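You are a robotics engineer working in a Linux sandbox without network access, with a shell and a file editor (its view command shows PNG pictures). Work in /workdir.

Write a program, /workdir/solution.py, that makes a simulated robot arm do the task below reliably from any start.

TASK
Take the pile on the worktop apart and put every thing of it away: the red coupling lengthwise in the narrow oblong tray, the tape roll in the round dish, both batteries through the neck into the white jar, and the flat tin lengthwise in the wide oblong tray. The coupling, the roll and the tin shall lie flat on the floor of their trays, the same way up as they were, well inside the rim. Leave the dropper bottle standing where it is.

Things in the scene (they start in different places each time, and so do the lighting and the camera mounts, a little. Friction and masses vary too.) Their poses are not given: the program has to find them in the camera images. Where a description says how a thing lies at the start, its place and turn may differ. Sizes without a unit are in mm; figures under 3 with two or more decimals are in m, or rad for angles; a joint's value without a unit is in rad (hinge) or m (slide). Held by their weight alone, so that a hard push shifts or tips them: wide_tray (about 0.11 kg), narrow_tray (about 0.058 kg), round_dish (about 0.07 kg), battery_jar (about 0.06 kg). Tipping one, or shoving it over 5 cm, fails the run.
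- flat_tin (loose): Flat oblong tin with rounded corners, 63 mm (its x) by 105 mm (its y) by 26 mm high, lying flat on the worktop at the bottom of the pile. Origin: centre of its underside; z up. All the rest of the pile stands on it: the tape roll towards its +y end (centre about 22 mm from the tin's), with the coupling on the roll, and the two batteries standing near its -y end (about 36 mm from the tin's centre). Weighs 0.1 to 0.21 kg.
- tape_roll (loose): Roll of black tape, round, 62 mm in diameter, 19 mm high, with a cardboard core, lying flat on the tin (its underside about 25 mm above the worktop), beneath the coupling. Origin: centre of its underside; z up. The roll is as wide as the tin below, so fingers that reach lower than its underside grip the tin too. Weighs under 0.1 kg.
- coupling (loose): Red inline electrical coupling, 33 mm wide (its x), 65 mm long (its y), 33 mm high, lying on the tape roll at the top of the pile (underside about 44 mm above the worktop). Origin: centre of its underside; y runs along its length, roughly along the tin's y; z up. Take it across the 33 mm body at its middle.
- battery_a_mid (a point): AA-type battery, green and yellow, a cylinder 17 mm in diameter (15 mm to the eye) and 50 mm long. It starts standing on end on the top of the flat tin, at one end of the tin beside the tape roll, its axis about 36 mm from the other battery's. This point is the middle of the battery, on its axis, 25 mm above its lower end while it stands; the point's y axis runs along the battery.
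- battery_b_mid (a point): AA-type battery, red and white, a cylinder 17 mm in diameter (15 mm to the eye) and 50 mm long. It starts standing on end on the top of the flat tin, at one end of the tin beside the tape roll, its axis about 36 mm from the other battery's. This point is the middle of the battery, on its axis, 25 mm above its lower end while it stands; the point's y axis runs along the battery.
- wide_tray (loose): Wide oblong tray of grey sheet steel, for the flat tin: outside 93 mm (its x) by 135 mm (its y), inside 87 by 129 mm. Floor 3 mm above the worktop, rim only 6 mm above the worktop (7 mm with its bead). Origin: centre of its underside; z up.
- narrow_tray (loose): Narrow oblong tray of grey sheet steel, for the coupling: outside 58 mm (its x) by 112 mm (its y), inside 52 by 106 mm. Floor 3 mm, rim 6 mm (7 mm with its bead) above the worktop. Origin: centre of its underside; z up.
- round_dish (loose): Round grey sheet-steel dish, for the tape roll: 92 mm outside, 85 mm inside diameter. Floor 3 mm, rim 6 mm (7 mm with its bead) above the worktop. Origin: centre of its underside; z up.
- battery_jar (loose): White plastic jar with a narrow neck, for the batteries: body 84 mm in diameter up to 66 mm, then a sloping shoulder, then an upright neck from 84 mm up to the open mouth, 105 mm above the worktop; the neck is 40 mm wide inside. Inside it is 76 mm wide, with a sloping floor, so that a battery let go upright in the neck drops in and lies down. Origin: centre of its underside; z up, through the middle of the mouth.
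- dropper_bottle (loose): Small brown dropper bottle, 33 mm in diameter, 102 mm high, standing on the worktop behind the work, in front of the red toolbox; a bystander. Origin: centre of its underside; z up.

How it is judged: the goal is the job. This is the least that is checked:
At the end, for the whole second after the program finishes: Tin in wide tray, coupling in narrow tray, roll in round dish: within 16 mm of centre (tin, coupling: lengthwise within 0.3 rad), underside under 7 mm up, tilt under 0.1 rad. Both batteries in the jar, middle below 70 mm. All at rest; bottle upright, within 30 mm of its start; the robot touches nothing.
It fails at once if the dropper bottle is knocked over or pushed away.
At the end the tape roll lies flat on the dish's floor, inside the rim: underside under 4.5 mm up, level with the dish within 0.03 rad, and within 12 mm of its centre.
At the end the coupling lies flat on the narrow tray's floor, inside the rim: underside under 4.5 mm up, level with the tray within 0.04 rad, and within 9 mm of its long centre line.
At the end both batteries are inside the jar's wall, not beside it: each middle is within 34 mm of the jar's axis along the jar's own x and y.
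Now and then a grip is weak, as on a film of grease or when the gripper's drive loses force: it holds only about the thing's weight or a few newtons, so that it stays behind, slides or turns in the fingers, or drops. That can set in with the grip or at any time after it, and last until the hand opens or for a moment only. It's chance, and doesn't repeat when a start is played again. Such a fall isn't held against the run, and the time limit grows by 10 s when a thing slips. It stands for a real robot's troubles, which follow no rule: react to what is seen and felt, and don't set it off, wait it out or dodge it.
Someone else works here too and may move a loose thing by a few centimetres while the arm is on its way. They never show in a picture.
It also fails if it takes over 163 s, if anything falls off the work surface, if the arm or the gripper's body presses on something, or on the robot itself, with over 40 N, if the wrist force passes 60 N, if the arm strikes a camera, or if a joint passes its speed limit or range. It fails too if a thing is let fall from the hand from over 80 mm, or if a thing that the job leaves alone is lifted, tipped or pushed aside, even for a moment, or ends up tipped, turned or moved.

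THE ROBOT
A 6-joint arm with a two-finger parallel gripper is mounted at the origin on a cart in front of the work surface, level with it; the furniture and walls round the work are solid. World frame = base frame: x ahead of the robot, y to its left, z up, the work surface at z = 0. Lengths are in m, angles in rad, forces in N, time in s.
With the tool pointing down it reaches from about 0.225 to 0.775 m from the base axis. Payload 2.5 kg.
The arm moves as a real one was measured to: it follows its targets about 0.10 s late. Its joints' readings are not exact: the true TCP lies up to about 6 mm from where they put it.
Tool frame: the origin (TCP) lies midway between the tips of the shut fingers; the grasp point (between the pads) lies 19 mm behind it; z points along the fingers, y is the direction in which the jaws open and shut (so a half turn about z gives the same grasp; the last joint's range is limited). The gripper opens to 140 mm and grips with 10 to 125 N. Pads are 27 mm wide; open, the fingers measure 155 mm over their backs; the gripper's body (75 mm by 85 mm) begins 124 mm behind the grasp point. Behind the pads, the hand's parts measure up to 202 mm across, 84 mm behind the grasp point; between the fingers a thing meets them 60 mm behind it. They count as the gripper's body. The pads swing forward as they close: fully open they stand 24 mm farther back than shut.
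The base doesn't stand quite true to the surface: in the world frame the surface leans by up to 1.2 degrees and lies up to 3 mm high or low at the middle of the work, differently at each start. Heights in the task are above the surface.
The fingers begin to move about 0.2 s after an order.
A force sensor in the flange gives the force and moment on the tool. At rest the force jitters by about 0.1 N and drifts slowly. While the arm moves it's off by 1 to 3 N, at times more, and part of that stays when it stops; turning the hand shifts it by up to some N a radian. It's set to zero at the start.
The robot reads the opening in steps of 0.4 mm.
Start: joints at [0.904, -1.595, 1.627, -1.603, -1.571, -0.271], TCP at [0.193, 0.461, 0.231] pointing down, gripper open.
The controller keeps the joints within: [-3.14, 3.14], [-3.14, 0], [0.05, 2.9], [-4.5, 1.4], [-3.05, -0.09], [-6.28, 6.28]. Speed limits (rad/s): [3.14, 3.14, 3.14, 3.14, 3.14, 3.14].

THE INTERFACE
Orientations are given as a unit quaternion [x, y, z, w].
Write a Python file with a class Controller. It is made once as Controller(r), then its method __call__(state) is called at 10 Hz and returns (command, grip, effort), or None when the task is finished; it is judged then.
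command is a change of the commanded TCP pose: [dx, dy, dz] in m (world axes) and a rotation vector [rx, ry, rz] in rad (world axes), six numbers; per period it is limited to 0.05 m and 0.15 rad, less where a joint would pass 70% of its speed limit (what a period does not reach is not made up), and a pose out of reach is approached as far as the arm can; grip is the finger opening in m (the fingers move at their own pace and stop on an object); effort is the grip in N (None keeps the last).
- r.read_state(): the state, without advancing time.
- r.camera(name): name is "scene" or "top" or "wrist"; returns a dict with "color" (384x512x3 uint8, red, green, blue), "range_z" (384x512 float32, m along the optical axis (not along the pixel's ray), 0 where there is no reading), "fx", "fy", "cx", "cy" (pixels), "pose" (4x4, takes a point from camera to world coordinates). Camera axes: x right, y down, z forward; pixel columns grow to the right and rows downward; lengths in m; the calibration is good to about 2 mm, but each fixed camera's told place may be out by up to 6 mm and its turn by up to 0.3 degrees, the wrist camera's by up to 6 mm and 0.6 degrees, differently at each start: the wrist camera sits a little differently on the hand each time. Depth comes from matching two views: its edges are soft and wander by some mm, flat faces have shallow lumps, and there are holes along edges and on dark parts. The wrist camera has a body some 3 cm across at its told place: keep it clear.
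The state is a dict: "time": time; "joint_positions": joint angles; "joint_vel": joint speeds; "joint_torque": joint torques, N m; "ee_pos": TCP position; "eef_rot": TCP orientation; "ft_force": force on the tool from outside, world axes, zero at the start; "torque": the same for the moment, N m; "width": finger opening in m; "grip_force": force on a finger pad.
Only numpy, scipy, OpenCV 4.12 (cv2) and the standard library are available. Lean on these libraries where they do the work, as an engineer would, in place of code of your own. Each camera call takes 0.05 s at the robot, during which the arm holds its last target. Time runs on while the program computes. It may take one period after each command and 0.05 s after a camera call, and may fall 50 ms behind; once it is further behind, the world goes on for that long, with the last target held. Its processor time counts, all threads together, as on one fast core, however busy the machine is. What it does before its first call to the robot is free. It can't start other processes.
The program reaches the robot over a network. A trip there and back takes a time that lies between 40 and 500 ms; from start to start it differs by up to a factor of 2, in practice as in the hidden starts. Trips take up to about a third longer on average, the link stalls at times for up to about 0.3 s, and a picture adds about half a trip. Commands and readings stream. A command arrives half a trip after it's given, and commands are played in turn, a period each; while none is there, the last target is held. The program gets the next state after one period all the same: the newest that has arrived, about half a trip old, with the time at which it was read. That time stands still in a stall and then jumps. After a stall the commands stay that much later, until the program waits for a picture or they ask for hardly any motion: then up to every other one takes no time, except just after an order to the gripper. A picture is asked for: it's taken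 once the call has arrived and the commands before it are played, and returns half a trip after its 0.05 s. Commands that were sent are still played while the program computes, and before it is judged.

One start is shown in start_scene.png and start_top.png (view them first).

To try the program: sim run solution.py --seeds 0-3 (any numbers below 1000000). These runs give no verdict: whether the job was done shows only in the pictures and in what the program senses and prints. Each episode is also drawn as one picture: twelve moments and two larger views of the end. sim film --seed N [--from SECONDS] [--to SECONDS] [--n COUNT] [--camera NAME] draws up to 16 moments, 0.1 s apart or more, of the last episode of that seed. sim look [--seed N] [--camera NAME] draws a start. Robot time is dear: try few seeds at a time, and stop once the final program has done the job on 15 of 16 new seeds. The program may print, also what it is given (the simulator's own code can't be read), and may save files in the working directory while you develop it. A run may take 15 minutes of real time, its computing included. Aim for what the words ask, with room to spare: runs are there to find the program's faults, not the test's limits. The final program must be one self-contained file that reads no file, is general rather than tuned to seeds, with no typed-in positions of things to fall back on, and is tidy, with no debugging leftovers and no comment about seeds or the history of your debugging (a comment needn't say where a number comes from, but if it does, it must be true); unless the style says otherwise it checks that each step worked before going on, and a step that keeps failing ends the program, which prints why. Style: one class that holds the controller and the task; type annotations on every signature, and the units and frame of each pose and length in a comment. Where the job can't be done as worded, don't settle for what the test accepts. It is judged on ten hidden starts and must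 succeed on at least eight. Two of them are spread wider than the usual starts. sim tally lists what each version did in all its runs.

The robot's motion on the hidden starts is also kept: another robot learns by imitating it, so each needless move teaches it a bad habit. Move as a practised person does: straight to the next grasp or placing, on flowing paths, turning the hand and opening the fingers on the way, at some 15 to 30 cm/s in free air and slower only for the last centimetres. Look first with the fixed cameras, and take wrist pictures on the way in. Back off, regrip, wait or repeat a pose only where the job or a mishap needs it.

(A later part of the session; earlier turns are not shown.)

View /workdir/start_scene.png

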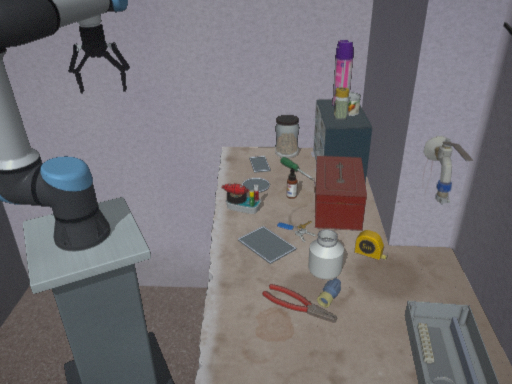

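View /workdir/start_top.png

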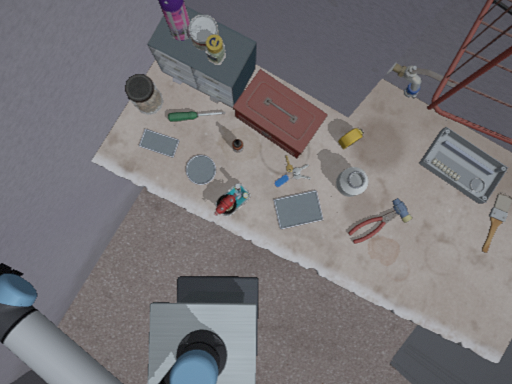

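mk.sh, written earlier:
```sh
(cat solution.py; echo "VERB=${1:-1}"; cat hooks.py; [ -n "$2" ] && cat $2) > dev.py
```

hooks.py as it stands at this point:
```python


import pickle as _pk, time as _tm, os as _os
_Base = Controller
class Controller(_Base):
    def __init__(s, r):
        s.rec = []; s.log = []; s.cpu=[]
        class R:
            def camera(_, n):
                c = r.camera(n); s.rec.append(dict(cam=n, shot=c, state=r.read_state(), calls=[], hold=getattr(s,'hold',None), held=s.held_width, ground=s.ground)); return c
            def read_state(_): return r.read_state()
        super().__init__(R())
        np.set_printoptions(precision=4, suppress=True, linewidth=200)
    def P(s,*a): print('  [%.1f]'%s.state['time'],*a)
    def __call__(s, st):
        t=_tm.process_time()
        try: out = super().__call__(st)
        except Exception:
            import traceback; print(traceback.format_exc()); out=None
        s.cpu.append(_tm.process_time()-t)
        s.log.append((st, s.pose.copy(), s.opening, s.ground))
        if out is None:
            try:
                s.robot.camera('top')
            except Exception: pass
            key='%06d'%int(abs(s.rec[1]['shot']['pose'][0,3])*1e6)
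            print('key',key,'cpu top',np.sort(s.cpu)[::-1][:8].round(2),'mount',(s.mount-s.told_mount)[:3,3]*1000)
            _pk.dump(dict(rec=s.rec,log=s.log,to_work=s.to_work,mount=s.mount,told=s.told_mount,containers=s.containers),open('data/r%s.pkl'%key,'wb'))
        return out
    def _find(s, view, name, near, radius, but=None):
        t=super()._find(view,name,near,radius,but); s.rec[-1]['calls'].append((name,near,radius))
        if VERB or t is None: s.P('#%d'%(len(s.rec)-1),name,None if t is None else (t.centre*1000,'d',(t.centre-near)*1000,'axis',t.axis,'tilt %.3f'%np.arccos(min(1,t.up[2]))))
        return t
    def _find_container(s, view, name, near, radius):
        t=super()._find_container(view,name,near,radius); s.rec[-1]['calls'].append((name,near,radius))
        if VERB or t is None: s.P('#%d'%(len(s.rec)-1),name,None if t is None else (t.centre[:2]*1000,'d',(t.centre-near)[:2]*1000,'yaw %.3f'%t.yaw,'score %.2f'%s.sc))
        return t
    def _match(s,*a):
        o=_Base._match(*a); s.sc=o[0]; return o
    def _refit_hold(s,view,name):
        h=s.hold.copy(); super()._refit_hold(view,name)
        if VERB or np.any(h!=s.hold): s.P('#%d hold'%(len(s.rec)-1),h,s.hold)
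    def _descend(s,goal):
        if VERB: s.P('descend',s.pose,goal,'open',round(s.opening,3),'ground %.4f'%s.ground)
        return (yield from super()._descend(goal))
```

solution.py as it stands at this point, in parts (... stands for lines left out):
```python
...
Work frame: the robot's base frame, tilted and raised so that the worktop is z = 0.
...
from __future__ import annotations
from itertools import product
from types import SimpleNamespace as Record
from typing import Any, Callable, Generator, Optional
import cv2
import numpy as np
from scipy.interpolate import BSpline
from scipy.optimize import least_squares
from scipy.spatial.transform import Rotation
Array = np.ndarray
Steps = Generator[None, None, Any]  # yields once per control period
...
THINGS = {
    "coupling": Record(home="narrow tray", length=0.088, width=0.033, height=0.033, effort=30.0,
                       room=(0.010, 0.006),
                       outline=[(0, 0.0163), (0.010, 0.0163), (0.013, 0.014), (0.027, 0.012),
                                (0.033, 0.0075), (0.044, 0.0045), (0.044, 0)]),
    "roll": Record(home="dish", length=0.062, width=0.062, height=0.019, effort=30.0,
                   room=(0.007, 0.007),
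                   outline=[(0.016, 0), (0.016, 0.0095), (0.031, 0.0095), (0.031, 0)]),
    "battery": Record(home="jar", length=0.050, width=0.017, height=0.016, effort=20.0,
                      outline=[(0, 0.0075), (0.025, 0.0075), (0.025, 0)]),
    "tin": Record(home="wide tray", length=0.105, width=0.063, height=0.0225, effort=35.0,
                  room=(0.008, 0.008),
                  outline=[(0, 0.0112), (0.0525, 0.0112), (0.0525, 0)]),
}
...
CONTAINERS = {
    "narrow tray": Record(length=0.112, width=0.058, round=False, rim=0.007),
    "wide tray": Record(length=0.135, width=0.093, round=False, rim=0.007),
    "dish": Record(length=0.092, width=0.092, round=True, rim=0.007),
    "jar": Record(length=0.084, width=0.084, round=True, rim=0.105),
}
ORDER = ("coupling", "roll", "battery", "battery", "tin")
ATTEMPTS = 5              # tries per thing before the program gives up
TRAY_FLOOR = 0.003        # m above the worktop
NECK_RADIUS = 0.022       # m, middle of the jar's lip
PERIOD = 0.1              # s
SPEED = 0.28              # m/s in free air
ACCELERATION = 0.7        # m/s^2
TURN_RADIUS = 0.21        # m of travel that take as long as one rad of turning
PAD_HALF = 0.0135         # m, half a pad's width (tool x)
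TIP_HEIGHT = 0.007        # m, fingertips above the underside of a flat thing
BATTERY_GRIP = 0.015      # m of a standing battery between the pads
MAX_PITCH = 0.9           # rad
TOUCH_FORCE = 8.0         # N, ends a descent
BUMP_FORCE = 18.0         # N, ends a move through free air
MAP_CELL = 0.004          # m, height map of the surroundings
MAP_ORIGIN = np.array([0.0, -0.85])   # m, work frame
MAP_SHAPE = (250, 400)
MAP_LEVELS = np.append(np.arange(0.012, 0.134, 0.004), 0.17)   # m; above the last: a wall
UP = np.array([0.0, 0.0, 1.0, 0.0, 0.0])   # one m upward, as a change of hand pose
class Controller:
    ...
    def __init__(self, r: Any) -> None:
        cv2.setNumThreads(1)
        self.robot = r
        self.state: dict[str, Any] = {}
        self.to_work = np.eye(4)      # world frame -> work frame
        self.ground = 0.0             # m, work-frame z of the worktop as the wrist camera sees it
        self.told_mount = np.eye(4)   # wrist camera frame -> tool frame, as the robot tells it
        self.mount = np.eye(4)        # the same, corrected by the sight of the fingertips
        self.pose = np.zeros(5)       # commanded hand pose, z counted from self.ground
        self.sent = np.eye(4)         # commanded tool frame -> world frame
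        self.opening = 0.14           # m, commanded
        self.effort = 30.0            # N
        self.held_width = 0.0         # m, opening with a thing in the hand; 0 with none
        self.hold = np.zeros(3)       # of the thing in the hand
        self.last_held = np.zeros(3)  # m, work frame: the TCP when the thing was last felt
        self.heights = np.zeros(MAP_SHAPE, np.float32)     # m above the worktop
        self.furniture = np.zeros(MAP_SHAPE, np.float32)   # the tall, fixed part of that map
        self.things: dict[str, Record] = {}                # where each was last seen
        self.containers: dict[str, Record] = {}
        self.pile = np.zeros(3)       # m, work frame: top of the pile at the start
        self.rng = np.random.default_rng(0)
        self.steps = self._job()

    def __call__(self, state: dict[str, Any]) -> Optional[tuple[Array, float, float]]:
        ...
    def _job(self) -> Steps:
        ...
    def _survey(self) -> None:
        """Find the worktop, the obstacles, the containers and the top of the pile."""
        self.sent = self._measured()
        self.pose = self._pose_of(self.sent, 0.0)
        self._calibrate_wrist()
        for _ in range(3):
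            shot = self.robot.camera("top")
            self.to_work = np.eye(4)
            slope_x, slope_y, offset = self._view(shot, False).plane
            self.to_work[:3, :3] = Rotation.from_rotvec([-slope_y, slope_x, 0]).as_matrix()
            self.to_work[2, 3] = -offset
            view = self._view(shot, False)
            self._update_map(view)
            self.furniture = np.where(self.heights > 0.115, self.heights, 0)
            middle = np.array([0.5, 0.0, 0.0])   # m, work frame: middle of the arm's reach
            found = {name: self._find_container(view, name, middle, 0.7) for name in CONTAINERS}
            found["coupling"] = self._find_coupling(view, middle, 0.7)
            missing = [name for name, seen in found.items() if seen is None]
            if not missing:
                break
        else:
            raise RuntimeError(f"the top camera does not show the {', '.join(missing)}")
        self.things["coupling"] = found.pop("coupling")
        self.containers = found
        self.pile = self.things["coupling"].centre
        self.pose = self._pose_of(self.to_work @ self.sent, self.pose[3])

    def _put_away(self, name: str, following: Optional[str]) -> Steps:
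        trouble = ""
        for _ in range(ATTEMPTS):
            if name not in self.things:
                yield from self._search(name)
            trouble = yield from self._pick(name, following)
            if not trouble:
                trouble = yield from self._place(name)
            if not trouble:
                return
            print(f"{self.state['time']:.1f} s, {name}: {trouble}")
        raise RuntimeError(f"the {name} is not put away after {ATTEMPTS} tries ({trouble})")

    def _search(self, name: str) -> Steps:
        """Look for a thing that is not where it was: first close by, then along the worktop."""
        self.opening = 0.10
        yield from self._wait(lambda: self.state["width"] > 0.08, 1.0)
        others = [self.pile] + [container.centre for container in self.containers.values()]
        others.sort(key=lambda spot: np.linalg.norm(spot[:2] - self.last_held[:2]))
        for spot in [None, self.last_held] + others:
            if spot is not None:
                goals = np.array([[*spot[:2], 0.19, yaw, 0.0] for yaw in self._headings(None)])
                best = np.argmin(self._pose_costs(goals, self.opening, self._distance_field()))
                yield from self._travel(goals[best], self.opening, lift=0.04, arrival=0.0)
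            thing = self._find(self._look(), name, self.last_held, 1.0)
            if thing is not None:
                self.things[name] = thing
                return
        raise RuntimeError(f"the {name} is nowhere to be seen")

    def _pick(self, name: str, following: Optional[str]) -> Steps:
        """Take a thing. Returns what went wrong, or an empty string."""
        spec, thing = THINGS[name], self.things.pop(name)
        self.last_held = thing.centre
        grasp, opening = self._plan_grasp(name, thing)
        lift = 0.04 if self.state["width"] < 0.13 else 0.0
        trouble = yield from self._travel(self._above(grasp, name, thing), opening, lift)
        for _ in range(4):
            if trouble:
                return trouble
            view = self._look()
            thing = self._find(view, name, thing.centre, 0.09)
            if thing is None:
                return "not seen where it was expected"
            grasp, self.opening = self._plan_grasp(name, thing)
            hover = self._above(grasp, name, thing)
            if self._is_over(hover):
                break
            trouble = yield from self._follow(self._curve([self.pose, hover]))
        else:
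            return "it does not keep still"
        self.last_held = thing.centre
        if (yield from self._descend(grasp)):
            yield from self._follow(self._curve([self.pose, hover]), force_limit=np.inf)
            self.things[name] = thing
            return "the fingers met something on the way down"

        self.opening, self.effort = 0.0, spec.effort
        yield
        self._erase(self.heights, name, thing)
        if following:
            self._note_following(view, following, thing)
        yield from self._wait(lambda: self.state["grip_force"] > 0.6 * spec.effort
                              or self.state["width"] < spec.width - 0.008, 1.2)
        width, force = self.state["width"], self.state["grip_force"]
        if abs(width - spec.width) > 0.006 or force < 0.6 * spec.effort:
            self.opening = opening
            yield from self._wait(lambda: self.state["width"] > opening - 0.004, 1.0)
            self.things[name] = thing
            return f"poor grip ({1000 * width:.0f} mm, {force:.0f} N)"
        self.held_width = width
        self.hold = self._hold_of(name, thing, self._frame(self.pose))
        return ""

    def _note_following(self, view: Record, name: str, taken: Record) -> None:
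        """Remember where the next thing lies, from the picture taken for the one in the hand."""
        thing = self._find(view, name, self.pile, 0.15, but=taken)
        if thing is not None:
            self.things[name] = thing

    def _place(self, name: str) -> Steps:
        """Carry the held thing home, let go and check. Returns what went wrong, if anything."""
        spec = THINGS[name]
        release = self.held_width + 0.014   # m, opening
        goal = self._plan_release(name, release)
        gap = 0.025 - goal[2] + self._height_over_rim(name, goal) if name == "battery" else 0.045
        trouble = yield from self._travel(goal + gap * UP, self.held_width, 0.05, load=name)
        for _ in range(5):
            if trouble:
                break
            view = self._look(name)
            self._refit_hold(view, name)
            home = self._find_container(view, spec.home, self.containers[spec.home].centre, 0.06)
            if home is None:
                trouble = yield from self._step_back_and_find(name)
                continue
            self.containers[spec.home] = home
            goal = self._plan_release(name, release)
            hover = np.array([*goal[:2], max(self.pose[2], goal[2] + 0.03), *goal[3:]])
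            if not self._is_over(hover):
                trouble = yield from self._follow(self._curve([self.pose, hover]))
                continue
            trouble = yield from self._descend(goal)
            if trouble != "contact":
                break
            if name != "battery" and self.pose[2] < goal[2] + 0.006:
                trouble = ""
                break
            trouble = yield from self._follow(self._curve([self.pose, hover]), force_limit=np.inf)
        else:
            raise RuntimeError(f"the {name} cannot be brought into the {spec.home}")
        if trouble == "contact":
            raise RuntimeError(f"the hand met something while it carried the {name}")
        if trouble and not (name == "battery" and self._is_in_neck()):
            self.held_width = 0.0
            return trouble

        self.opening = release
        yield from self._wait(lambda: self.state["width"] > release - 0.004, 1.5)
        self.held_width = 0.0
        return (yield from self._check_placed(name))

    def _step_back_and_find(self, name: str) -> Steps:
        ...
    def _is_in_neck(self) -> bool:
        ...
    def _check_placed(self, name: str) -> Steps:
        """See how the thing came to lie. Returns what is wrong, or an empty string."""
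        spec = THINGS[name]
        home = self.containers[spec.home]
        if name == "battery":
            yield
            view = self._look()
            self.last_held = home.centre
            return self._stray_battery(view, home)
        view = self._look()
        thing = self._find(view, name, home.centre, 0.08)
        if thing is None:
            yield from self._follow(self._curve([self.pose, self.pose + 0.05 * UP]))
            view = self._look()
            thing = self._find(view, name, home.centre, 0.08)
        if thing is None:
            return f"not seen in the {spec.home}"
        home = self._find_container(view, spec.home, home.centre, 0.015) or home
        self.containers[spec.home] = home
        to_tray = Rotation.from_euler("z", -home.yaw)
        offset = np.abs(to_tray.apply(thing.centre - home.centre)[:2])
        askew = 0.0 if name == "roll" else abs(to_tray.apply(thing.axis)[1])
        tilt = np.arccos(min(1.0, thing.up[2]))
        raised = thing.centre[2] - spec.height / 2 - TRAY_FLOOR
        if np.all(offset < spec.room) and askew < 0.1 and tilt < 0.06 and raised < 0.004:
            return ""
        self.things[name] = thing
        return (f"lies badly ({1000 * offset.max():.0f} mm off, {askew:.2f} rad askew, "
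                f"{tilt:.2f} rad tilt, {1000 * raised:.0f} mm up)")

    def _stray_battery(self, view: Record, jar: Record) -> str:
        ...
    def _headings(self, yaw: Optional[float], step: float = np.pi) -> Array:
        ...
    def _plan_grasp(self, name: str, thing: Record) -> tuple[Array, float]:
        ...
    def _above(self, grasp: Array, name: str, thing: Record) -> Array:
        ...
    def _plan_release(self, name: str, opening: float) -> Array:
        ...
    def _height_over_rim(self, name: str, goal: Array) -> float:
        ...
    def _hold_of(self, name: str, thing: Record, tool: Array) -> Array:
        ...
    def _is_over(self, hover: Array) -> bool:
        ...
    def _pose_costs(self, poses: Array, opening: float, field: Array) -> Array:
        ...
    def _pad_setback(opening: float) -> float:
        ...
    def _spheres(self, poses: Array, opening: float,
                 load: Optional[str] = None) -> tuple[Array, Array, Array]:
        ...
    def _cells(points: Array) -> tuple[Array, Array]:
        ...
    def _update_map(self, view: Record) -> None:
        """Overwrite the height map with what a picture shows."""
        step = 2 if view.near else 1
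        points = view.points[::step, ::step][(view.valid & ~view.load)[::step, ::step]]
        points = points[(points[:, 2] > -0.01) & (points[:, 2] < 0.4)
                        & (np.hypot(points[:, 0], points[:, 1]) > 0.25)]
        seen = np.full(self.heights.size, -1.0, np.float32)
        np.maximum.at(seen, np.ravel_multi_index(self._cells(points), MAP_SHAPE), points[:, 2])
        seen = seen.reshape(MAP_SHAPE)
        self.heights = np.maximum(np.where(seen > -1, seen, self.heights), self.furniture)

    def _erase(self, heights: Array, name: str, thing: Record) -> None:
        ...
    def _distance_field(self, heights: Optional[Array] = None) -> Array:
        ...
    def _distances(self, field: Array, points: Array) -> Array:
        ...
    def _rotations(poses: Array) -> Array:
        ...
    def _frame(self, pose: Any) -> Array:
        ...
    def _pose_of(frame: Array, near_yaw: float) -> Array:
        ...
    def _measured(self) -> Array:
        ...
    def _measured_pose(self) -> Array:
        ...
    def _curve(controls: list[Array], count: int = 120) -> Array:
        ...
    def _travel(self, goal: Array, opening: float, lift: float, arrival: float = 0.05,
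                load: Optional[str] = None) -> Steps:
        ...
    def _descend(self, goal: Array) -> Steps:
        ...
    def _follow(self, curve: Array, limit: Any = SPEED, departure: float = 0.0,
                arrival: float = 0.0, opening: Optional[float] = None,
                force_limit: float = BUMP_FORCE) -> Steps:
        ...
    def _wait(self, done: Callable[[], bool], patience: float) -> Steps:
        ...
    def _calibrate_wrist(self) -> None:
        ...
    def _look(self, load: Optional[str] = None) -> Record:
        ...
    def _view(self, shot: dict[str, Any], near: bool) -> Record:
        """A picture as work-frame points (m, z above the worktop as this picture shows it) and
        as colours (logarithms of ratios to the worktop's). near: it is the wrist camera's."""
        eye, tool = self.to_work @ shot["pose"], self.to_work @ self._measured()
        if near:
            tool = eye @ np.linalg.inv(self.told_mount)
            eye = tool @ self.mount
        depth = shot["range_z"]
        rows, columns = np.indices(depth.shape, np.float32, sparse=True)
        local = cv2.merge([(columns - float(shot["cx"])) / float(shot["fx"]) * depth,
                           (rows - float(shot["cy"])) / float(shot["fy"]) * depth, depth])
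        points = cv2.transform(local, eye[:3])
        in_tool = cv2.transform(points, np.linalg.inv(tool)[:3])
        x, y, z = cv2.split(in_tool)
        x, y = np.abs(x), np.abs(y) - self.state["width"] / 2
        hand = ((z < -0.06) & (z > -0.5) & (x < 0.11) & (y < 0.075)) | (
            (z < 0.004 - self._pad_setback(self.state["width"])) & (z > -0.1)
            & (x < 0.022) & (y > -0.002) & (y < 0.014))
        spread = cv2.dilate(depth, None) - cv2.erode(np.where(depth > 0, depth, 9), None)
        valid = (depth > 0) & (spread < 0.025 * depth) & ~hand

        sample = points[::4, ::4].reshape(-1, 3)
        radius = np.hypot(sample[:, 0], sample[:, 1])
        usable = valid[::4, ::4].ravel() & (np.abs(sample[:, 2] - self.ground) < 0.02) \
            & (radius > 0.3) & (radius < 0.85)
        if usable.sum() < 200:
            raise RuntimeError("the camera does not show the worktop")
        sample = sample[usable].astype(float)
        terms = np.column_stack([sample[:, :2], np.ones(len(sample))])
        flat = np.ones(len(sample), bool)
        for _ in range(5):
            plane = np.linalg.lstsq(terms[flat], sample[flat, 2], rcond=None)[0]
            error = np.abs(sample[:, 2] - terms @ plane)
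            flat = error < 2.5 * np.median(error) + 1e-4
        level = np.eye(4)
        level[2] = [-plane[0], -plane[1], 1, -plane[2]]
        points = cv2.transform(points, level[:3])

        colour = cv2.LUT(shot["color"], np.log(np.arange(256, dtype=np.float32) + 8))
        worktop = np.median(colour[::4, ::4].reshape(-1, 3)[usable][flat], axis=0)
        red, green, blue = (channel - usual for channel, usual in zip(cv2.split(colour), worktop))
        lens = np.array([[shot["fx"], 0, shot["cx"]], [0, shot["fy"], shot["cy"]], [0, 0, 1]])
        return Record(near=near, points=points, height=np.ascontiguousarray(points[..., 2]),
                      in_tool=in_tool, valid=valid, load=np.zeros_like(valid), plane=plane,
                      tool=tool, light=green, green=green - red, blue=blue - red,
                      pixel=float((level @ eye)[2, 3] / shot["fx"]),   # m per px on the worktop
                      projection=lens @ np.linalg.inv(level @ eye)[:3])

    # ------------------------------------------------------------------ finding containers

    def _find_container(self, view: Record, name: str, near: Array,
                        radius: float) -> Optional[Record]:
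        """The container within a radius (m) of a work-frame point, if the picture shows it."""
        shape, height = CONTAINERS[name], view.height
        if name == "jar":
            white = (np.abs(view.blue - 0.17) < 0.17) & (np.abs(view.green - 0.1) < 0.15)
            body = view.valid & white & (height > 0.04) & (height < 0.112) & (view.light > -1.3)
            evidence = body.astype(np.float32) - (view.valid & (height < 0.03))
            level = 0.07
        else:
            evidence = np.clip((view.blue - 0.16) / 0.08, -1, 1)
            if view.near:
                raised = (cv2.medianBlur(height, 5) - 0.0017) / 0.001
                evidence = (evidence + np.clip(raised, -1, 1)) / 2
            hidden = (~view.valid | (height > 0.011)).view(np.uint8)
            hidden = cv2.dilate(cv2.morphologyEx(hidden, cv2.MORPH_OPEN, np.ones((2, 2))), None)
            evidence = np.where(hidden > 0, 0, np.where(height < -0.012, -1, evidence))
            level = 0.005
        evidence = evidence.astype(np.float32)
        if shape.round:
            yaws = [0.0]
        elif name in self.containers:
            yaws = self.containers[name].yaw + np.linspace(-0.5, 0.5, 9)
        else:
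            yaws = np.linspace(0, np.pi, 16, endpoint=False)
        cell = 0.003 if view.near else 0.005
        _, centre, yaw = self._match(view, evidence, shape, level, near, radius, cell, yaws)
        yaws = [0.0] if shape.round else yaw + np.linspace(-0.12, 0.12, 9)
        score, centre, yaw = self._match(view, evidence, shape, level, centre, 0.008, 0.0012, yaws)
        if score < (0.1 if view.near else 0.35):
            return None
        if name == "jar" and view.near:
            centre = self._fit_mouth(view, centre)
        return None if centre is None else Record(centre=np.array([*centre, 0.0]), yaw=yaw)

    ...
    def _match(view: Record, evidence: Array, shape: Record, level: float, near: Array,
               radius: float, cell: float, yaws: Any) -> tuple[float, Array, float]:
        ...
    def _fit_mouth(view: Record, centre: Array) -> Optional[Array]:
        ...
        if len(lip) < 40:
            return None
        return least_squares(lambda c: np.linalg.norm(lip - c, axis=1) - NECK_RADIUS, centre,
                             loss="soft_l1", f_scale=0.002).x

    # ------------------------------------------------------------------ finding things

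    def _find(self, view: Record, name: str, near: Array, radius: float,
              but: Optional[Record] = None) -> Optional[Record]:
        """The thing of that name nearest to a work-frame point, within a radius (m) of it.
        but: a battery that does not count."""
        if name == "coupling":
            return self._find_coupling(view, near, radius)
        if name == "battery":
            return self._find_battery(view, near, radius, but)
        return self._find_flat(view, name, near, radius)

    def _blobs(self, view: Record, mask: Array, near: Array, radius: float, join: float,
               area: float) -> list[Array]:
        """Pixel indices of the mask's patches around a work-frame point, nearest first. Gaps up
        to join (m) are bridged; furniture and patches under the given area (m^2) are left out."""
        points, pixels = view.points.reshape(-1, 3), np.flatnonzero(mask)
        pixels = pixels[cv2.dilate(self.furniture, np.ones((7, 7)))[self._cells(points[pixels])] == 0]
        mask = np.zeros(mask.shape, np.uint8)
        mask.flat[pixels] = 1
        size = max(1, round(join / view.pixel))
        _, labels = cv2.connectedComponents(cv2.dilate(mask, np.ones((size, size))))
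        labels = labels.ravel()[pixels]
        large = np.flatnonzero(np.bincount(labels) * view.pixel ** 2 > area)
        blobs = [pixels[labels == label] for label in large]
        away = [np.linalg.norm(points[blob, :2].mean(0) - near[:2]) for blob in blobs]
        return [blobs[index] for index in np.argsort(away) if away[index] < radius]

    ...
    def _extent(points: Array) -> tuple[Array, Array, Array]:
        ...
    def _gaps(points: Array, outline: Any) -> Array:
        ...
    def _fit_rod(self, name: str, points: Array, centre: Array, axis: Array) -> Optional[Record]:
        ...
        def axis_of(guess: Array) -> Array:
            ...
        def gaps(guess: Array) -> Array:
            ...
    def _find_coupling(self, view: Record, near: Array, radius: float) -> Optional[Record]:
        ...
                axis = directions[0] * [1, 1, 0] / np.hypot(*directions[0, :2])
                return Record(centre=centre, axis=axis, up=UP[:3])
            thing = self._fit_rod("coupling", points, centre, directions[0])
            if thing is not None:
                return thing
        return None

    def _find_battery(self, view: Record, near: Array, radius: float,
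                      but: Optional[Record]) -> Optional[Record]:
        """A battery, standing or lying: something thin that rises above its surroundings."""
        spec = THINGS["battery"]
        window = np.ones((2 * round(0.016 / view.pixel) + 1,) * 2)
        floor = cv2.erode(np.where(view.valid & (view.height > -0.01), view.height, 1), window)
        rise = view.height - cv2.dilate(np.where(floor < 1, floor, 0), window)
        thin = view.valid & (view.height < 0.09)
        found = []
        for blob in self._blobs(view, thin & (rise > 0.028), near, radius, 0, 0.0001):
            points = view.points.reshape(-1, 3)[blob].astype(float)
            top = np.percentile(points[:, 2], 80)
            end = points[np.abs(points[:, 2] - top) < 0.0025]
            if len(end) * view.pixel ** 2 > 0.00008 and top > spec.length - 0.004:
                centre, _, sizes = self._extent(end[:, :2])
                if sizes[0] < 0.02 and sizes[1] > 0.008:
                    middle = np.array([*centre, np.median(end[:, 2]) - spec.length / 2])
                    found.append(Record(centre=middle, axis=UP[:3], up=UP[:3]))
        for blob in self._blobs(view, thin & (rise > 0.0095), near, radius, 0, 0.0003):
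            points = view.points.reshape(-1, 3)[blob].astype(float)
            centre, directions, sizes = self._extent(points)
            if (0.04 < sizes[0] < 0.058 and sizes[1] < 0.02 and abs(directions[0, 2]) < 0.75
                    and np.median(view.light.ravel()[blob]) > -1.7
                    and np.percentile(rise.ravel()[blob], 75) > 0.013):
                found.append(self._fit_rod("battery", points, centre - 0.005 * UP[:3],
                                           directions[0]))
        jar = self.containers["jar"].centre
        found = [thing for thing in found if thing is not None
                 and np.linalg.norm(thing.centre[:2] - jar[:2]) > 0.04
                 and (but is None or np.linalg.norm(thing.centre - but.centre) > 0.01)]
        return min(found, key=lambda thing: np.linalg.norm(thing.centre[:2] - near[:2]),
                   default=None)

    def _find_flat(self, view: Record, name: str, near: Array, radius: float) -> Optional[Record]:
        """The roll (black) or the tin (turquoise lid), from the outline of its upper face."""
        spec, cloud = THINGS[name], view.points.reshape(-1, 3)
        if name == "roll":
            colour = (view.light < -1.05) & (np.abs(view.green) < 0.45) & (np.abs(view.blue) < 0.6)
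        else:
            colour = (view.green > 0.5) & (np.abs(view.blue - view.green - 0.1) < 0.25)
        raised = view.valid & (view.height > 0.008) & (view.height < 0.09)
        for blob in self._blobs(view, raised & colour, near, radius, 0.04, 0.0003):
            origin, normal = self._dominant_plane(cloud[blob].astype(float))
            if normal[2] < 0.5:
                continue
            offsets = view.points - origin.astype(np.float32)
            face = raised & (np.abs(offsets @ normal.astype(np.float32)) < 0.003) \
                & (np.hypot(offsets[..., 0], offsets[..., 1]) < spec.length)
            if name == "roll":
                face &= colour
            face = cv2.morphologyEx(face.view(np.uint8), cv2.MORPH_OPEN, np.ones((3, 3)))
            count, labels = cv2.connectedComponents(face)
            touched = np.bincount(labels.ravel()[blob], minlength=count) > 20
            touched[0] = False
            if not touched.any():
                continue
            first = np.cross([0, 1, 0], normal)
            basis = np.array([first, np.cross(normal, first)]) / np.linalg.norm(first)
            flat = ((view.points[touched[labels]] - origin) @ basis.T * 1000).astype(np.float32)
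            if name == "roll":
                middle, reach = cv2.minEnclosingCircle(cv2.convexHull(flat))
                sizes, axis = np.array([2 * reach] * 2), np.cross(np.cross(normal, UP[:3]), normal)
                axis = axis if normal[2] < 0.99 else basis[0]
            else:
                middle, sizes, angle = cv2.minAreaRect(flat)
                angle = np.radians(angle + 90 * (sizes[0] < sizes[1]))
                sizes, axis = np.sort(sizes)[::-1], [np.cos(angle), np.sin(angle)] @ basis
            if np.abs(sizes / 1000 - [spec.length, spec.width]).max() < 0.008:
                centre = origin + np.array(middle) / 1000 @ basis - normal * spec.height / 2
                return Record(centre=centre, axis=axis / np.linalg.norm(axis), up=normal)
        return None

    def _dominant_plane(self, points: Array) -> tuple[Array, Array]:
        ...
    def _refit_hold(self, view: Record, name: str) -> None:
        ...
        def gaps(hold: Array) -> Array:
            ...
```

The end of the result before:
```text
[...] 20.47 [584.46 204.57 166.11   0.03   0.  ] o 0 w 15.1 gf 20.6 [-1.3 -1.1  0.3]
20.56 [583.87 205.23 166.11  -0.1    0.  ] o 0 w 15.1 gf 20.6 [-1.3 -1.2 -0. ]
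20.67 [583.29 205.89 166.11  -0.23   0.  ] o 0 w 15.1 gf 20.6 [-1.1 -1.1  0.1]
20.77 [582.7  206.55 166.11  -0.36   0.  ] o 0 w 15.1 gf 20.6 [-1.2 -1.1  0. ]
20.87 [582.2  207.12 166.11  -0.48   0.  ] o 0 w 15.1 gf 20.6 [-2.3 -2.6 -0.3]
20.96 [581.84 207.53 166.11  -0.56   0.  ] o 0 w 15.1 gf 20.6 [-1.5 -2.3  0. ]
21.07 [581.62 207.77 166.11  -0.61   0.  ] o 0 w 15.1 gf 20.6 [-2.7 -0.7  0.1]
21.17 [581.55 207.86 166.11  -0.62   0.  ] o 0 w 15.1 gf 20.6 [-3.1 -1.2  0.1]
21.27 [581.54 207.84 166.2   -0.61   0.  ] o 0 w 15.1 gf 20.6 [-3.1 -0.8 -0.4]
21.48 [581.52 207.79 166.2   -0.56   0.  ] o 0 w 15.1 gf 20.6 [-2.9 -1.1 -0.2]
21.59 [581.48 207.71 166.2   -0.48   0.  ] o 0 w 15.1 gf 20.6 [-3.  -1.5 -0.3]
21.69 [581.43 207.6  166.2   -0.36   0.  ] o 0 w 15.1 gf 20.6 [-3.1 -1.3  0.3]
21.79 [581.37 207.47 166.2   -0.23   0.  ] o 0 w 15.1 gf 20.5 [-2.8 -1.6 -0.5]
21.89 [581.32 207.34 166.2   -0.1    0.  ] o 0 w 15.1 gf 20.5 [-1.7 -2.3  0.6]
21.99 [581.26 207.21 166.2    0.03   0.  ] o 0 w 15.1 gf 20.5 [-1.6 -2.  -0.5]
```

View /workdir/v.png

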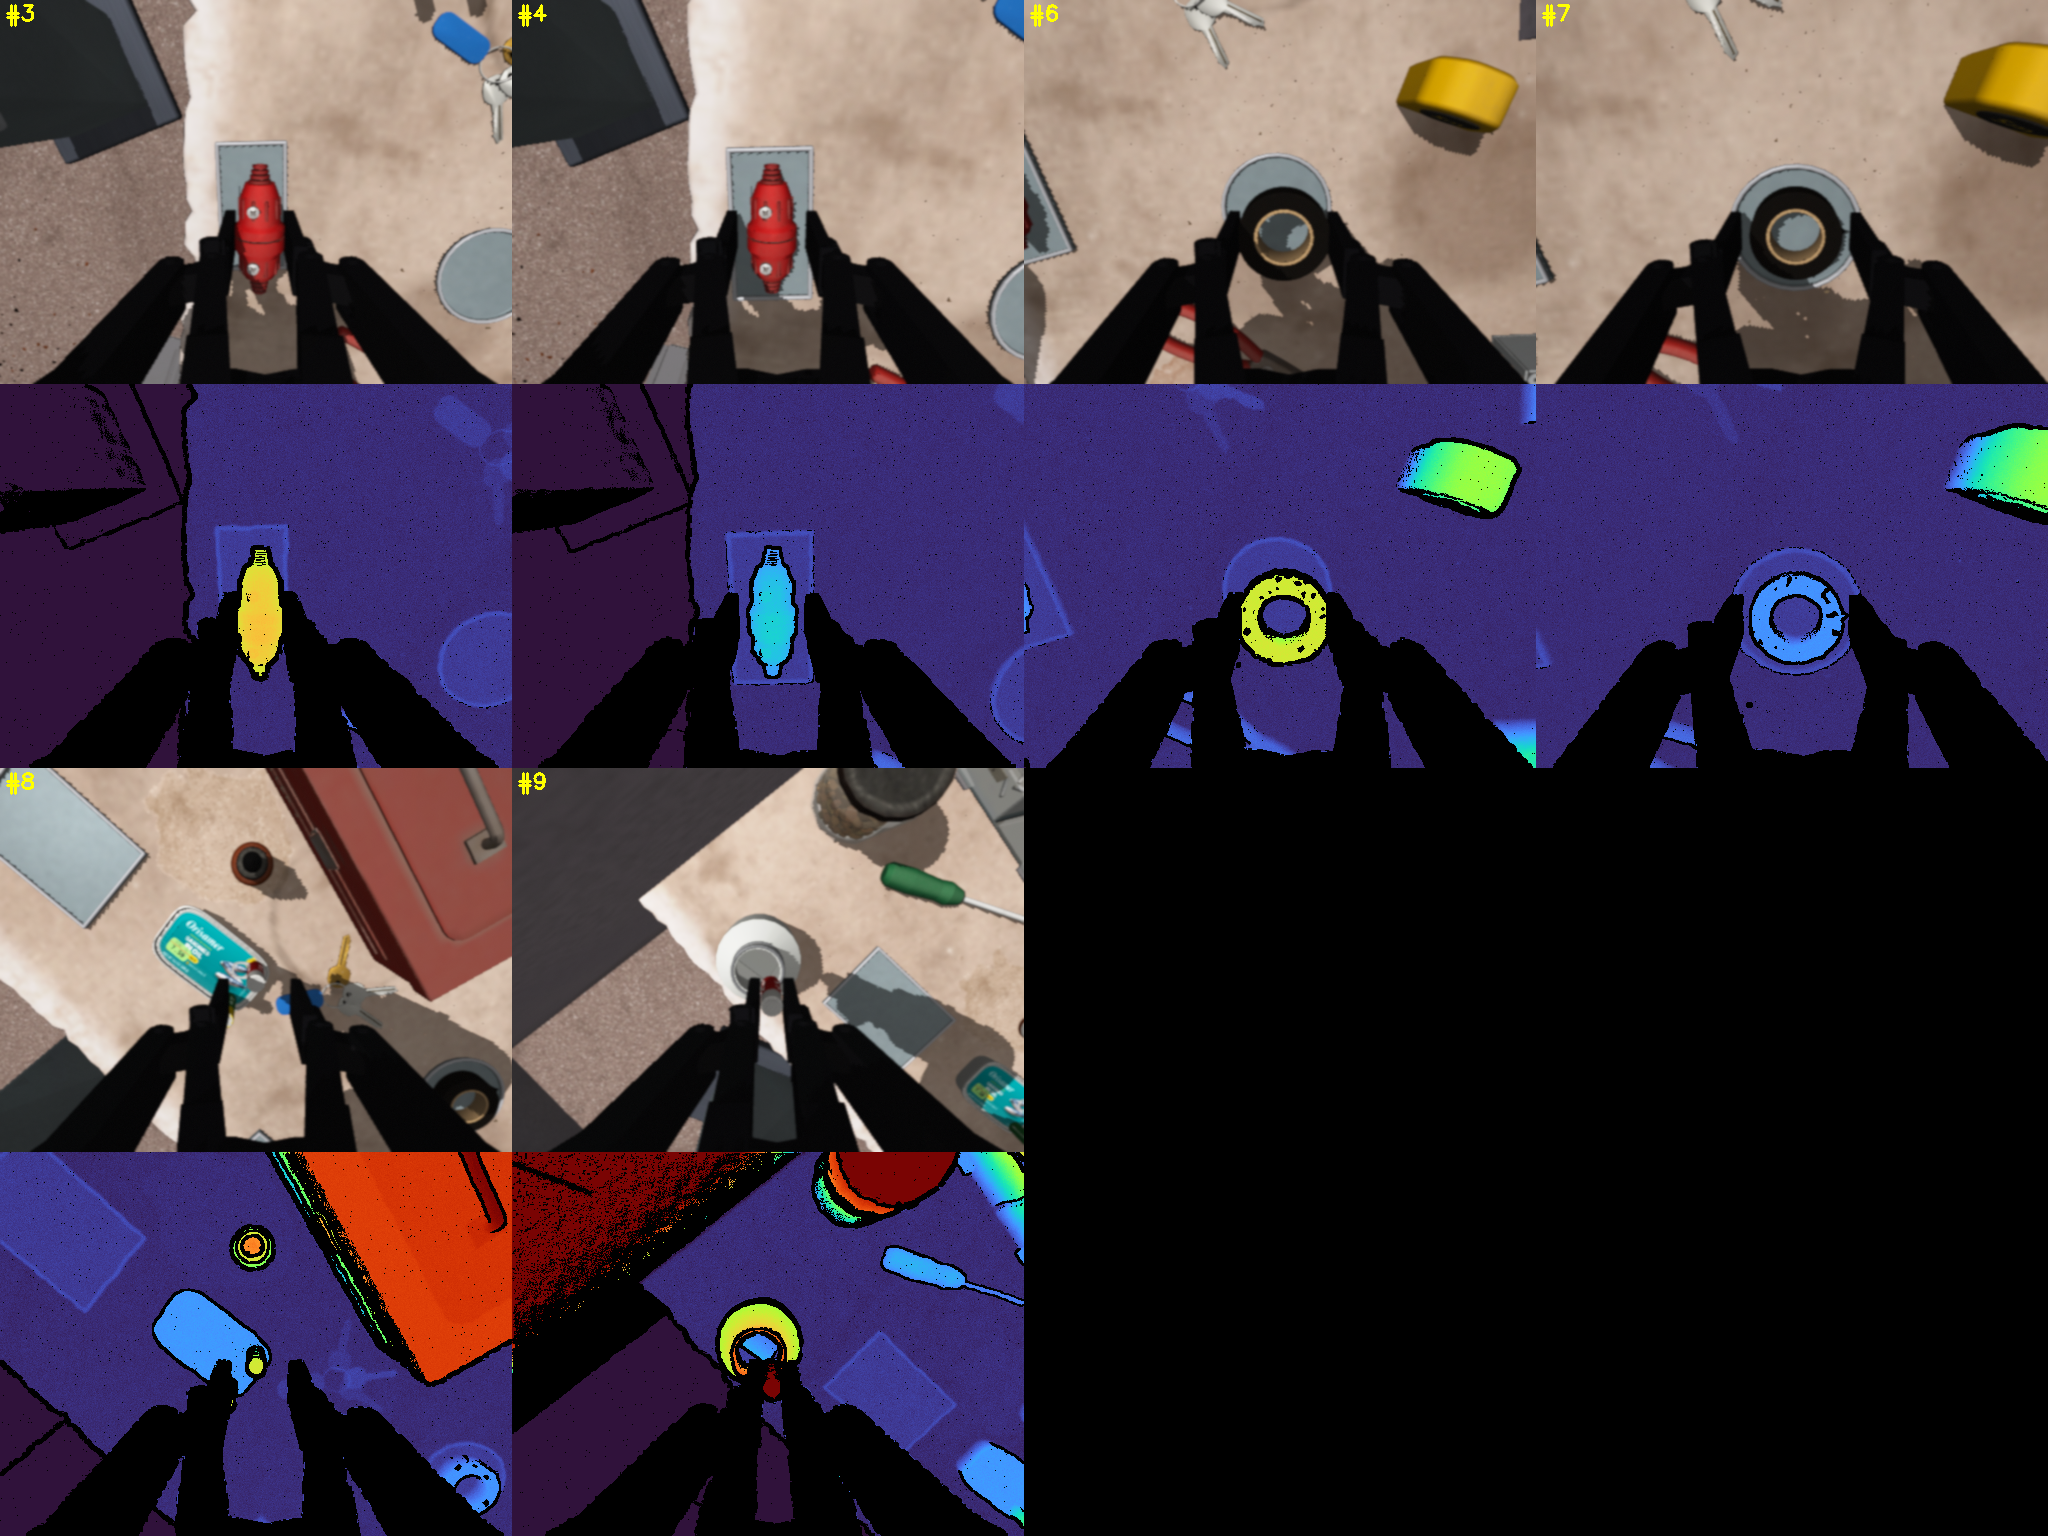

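```bash
cd /workdir; cat > ed.py <<'E'
s=open('solution.py').read()
def rep(a,b,n=1):
    global s
    assert s.count(a)==n,(s.count(a),a)
    s=s.replace(a,b)
def between(a,b,new):
    global s
    i=s.index(a); j=s.index(b,i); s=s[:i]+new+s[j:]
def save(): open('solution.py','w').write(s)
E
python3 - <<'E'
from ed import *
between("        step = 2 if view.near else 1\n","        seen = np.full(","""        step, ceiling = (2, 0.112) if view.near else (1, 0.4)   # px, m
        shown = view.valid & (cv2.dilate((view.hand | view.load).view(np.uint8), np.ones((9, 9))) == 0)
        points = view.points[::step, ::step][shown[::step, ::step]]
        points = points[(points[:, 2] > -0.01) & (points[:, 2] < ceiling)
                        & (np.hypot(points[:, 0], points[:, 1]) > 0.25)]
""")
rep("in_tool=in_tool, valid=valid, load","in_tool=in_tool, valid=valid, hand=hand & (depth > 0), load")
rep("self.things: dict[str, Record] = {}                # where each was last seen","self.things: dict[str, list[Record]] = {name: [] for name in THINGS}   # as last seen")
rep("""        self.things["coupling"] = found.pop("coupling")
        self.containers = found
        self.pile = self.things["coupling"].centre
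""","""        self.things["coupling"] = found.pop("coupling")[:1]
        self.containers = found
        self.pile = self.things["coupling"][0].centre
""")
rep("missing = [name for name, seen in found.items() if seen is None]","missing = [name for name, seen in found.items() if not seen]")
rep('found["coupling"] = self._find_coupling(view, middle, 0.7)','found["coupling"] = self._find(view, "coupling", middle, 0.7)')
rep("if name not in self.things:","if not self.things[name]:")
rep("""            thing = self._find(self._look(), name, self.last_held, 1.0)
            if thing is not None:
                self.things[name] = thing
                return
""","""            self.things[name] = self._find(self._look(), name, self.last_held, 1.0)
            if self.things[name]:
                return
""")
rep("THINGS[name], self.things.pop(name)","THINGS[name], self.things[name].pop(0)")
rep("""            thing = self._find(view, name, thing.centre, 0.09)
            if thing is None:
                return "not seen where it was expected"
""","""            seen = self._find(view, name, thing.centre, 0.09)
            if not seen:
                return "not seen where it was expected"
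            thing = seen[0]
            self.things[name] = seen[1:] or self.things[name]
""")
rep("""np.inf)
            self.things[name] = thing
""","""np.inf)
            self.things[name].insert(0, thing)
""")
rep("""1.0)
            self.things[name] = thing
            return f"poor""","""1.0)
            self.things[name].insert(0, thing)
            return f"poor""")
rep("""        if following:
            self._note_following(view, following, thing)
""","""        if following not in (name, None):
            seen = self._find(view, following, self.pile, 0.15)
            self.things[following] = seen or self.things[following]
""")
between("    def _note_following","    def _place","")
rep("""        thing = self._find(view, name, home.centre, 0.08)
        if thing is None:
            yield""","""        seen = self._find(view, name, home.centre, 0.08)
        if not seen:
            yield""")
rep("""            thing = self._find(view, name, home.centre, 0.08)
        if thing is None:
            return f"not seen in the {spec.home}"
""","""            seen = self._find(view, name, home.centre, 0.08)
        if not seen:
            return f"not seen in the {spec.home}"
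        thing = seen[0]
""")
rep("""        self.things[name] = thing
        return (f"lies""","""        self.things[name] = [thing]
        return (f"lies""")
between("    def _find(self,","    def _blobs",'''    def _find(self, view: Record, name: str, near: Array, radius: float) -> list[Record]:
        """The things of that name within a radius (m) of a work-frame point, nearest first."""
        if name == "battery":
            return self._find_batteries(view, near, radius)
        thing = (self._find_coupling(view, near, radius) if name == "coupling"
                 else self._find_flat(view, name, near, radius))
        return [thing] if thing else []

''')
rep('''    def _find_battery(self, view: Record, near: Array, radius: float,
                      but: Optional[Record]) -> Optional[Record]:
        """A battery, standing or lying: something thin that rises above its surroundings."""''','''    def _find_batteries(self, view: Record, near: Array, radius: float) -> list[Record]:
        """Batteries outside the jar, standing or lying: thin things above their surroundings."""''')
between("        found = [thing for thing in found if","    def _find_flat",'''        return sorted((thing for thing in found
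                       if thing and np.linalg.norm(thing.centre[:2] - jar[:2]) > 0.04),
                      key=lambda thing: np.linalg.norm(thing.centre[:2] - near[:2]))

''')
save()
h=open('hooks.py').read()
i=h.index("    def _find(s");j=h.index("    def _find_container")
h=h[:i]+"""    def _find(s, view, name, near, radius):
        ts=super()._find(view,name,near,radius); s.rec[-1]['calls'].append((name,near,radius))
        if VERB or not ts: s.P('#%d'%(len(s.rec)-1),name,*['%s d%s axis%s tilt %.3f'%((t.centre*1000).round(1),((t.centre-near)*1000).round(1),t.axis.round(2),np.arccos(min(1,t.up[2]))) for t in ts] or ['NONE'])
        return ts
"""+h[j:]
h=h.replace("None if t is None else (t.centre[:2]*1000,'d',(t.centre-near)[:2]*1000,'yaw %.3f'%t.yaw,'score %.2f'%s.sc)","'NONE' if t is None else '%s d%s yaw %.3f'%((t.centre[:2]*1000).round(1),((t.centre-near)[:2]*1000).round(1),t.yaw),'score %.2f'%s.sc")
open('hooks.py','w').write(h)
E
sh mk.sh 1 && sim run dev.py --seeds 2-3; sim tally | tail -2
```

```text
seed 2: ran (28.17 s, 0.36 s of it while the program computed)
  peaks (forces smoothed over 0.04 s; joint_speed as a share of its limit): {'wrist_N': 5.39, 'joint_speed': 0.42}; upsets: ['wide_tray was moved 19 mm at 2.6 s']
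  printed:
      [0.0] #1 narrow tray [ 331.2 -300. ] d[-168.8 -300. ] yaw 1.208 score 0.65
      [0.0] #1 wide tray [563.8  43.8] d[63.8 43.8] yaw 1.238 score 0.64
      [0.0] #1 dish [ 502.6 -436.2] d[   2.6 -436.2] yaw 0.000 score 0.64
      [0.0] #1 jar [586.2 202.6] d[ 86.2 202.6] yaw 0.000 score 0.65
      [0.0] #1 coupling [ 549.2 -108.2   58.3] d[  49.2 -108.2   58.3] axis[-0.37 -0.93 -0.  ] tilt 0.000
      [3.5] #2 coupling [ 540.6 -108.    59.8] d[-8.6  0.2  1.5] axis[-0.33 -0.94 -0.01] tilt 0.005
      [3.5] descend [ 0.5492 -0.1082  0.1023  1.1919  0.    ] [ 0.5406 -0.108   0.0498  1.2308  0.    ] open 0.057 ground -0.0023
      [4.5] #2 roll [ 540.6 -112.1   34. ] d[ -8.6  -3.9 -24.3] axis[ 1.    0.   -0.01] tilt 0.030
      [6.9] #3 hold [ 0.     -0.0101 -0.    ] [ 0.     -0.0101 -0.    ]
      [6.9] #3 narrow tray [ 327.  -295.2] d[-4.2  4.8] yaw 1.208 score 0.45
      [6.9] descend [ 0.3312 -0.3     0.0537  1.2081  0.    ] [ 0.327  -0.2952  0.0101  1.2081  0.    ] open 0.0 ground -0.0008
      [8.2] #4 coupling [ 328.  -294.5   19.3] d[ 1.   0.7 19.3] axis[-0.36 -0.93 -0.01] tilt 0.006
      [8.2] #4 narrow tray [ 327.  -296.4] d[ 0.  -1.2] yaw 1.238 score 0.59
      [10.0] #5 roll [ 541.3 -111.    34. ] d[0.7 1.2 0. ] axis[ 1.  0. -0.] tilt 0.008
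      [10.0] descend [ 0.5406 -0.1121  0.1004  0.9463  0.    ] [ 0.5413 -0.111   0.0282  0.9463  0.    ] open 0.086 ground -0.0023
      [11.0] #5 battery [ 545.  -172.7   50.2] d[ -4.3 -64.5  -8.1] axis[0. 0. 1.] tilt 0.000 [ 508.  -161.9   50.3] d[-41.3 -53.7  -8. ] axis[0. 0. 1.] tilt 0.000
      [13.5] #6 hold [ 0.     -0.0058  0.    ] [ 0.     -0.0058  0.    ]
      [13.5] #6 dish [ 498.4 -431.4] d[-4.2  4.8] yaw 0.000 score 0.53
      [13.5] descend [ 0.5026 -0.4362  0.0518  0.9463  0.    ] [ 0.4984 -0.4314  0.0074  0.9463  0.    ] open 0.0 ground -0.0017
      [14.7] #7 roll [ 498.5 -432.1   11.7] d[ 0.1 -0.7 11.7] axis[ 1. -0.  0.] tilt 0.007
      [14.7] #7 dish [ 497.2 -433.2] d[-1.2 -1.8] yaw 0.000 score 0.62
      [16.5] #8 battery [ 544.9 -172.9   50.5] d[-0.  -0.2  0.2] axis[0. 0. 1.] tilt 0.000 [ 624.8 -133.7   51.3] d[79.8 39.   1.1] axis[0. 0. 1.] tilt 0.000
      [16.5] descend [ 0.545  -0.1727  0.0996  0.4227  0.    ] [ 0.5449 -0.1729  0.0605  0.4227  0.    ] open 0.041 ground -0.0022
      [19.9] #9 hold [ 0.      0.0101 -1.5708] [ 0.      0.0101 -1.5708]
      [19.9] #9 jar [581.7 208.1] d[-4.5  5.5] yaw 0.000 score 0.54
      [21.3] #10 hold [ 0.      0.0101 -1.5708] [ 0.      0.0101 -1.5708]
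      [21.3] #10 jar [580.8 207.4] d[-0.9 -0.7] yaw 0.000 score 0.58
      [22.6] #11 hold [ 0.      0.0101 -1.5708] [ 0.      0.0101 -1.5708]
      [22.6] #11 jar [579.2 207.6] d[-1.6  0.2] yaw 0.000 score 0.57
      [24.0] #12 hold [ 0.      0.0101 -1.5708] [ 0.      0.0101 -1.5708]
      [24.0] #12 jar [578.8 208.7] d[-0.4  1.1] yaw 0.000 score 0.59
      [25.6] #13 hold [ 0.      0.0101 -1.5708] [ 0.      0.0101 -1.5708]
      [25.6] #13 jar [579.4 207.1] d[ 0.7 -1.6] yaw 0.000 score 0.56
    Stopped: the battery cannot be brought into the jar
    key 363465 cpu top [0.14 0.06 0.05 0.05 0.05 0.04 0.04 0.04] mount [ 4.1675 -0.8147 -1.3724]
seed 3: ran (30.55 s, 0.35 s of it while the program computed)
  peaks (forces smoothed over 0.04 s; joint_speed as a share of its limit): {'wrist_N': 14.84, 'joint_speed': 0.42}; upsets: ['wide_tray was moved 25 mm at 2.3 s']
  printed:
      [0.0] #1 narrow tray [560.  121.2] d[ 60.  121.2] yaw 1.314 score 0.54
      [0.0] #1 wide tray [ 472.4 -126.2] d[ -27.6 -126.2] yaw 1.631 score 0.50
      [0.0] #1 dish [ 402.4 -330. ] d[ -97.6 -330. ] yaw 0.000 score 0.50
      [0.0] #1 jar [592.4 -30. ] d[ 92.4 -30. ] yaw 0.000 score 0.64
      [0.0] #1 coupling [ 514.  -443.6   58.3] d[  14.  -443.6   58.3] axis[-0.83  0.56 -0.  ] tilt 0.000
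      [4.5] #2 coupling [ 513.4 -435.2   60. ] d[-0.6  8.3  1.7] axis[-0.82  0.57 -0.01] tilt 0.014
      [4.5] descend [ 0.514  -0.4436  0.1044 -0.5916  0.    ] [ 0.5134 -0.4352  0.05   -0.6086  0.    ] open 0.057 ground -0.0044
      [5.4] #2 roll [ 509.9 -432.3   34.2] d[ -4.1  11.3 -24.1] axis[ 1.   -0.    0.01] tilt 0.007
    8.8 s, coupling: moved in the fingers, allowing for it
      [8.8] #3 hold [ 0.     -0.0101 -0.    ] [-0.0034 -0.01    0.0775]
      [8.8] #3 narrow tray [555.8 127.2] d[-4.2  6. ] yaw 1.314 score 0.42
      [8.8] descend [ 0.56    0.1212  0.0531 -1.8271  0.    ] [ 0.5551  0.1246  0.01   -1.8271 -0.0775] open 0.0 ground -0.0024
      [10.2] #4 coupling [554.8 123.6  19.4] d[-1.  -3.6 19.4] axis[-0.25 -0.97  0.01] tilt 0.013
      [10.2] #4 narrow tray [555.8 128.4] d[0.  1.2] yaw 1.314 score 0.55
      [13.4] #5 roll [ 510.  -431.8   34.2] d[0.1 0.5 0.1] axis[ 1. -0.  0.] tilt 0.004
      [13.4] descend [ 0.5099 -0.4323  0.1013 -1.3035  0.    ] [ 0.51   -0.4318  0.0284 -1.3035  0.    ] open 0.086 ground -0.0044
      [14.4] #5 battery [ 473.5 -382.6   50.4] d[-40.4  61.   -7.9] axis[0. 0. 1.] tilt 0.000
      [16.5] #6 hold [ 0.     -0.0058  0.    ] [ 0.     -0.0058  0.    ]
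      [16.5] #6 dish [ 400.6 -321. ] d[-1.8  9. ] yaw 0.000 score 0.41
      [16.5] descend [ 0.4024 -0.33    0.0517 -1.3035  0.    ] [ 0.4006 -0.321   0.0074 -1.3035  0.    ] open 0.0 ground -0.0038
      [17.7] #7 roll [ 400.2 -321.7   11.7] d[-0.4 -0.7 11.7] axis[ 1. -0.  0.] tilt 0.007
      [17.7] #7 dish [ 399.4 -319.8] d[-1.2  1.2] yaw 0.000 score 0.60
      [19.1] #8 battery [ 475.3 -381.8   50.6] d[1.7 0.7 0.2] axis[0. 0. 1.] tilt 0.000 [ 452.5 -412.8   50.5] d[-21.  -30.2   0.2] axis[0. 0. 1.] tilt 0.000
      [19.1] descend [ 0.4735 -0.3826  0.1002 -1.3035  0.    ] [ 0.4753 -0.3818  0.0606 -1.3035  0.    ] open 0.041 ground -0.0042
      [22.4] #9 hold [ 0.      0.0101 -1.5708] [ 0.      0.0101 -1.5708]
      [22.4] #9 jar [593.4 -20.1] d[1.  9.9] yaw 0.000 score 0.55
      [23.3] #10 hold [ 0.      0.0101 -1.5708] [ 0.      0.0101 -1.5708]
      [23.3] #10 jar [592.6 -20.2] d[-0.8 -0.1] yaw 0.000 score 0.58
      [24.4] #11 hold [ 0.      0.0101 -1.5708] [ 0.      0.0101 -1.5708]
      [24.4] #11 jar [592.3 -20.3] d[-0.3 -0.1] yaw 0.000 score 0.58
      [26.2] #12 hold [ 0.      0.0101 -1.5708] [ 0.      0.0101 -1.5708]
      [26.2] #12 jar [593.4 -20. ] d[1.1 0.4] yaw 0.000 score 0.58
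      [27.7] #13 hold [ 0.      0.0101 -1.5708] [ 0.      0.0101 -1.5708]
      [27.7] #13 jar [592.2 -20.3] d[-1.1 -0.3] yaw 0.000 score 0.58
    Stopped: the battery cannot be brought into the jar
    key 356065 cpu top [0.12 0.09 0.07 0.05 0.05 0.04 0.04 0.04] mount [-0.2586  0.6561  2.0773]
seed 2 drawn, picture: /workdir/pics/film_16_2.png
seed 3 drawn, picture: /workdir/pics/film_16_3.png
2 run
version 4, dev.py: 2 runs, on seeds 2-3; peak wrist force 15 N, highest fall 0 mm, largest shift of a thing to be left alone 0 mm
The program as it stands hasn't run.
```

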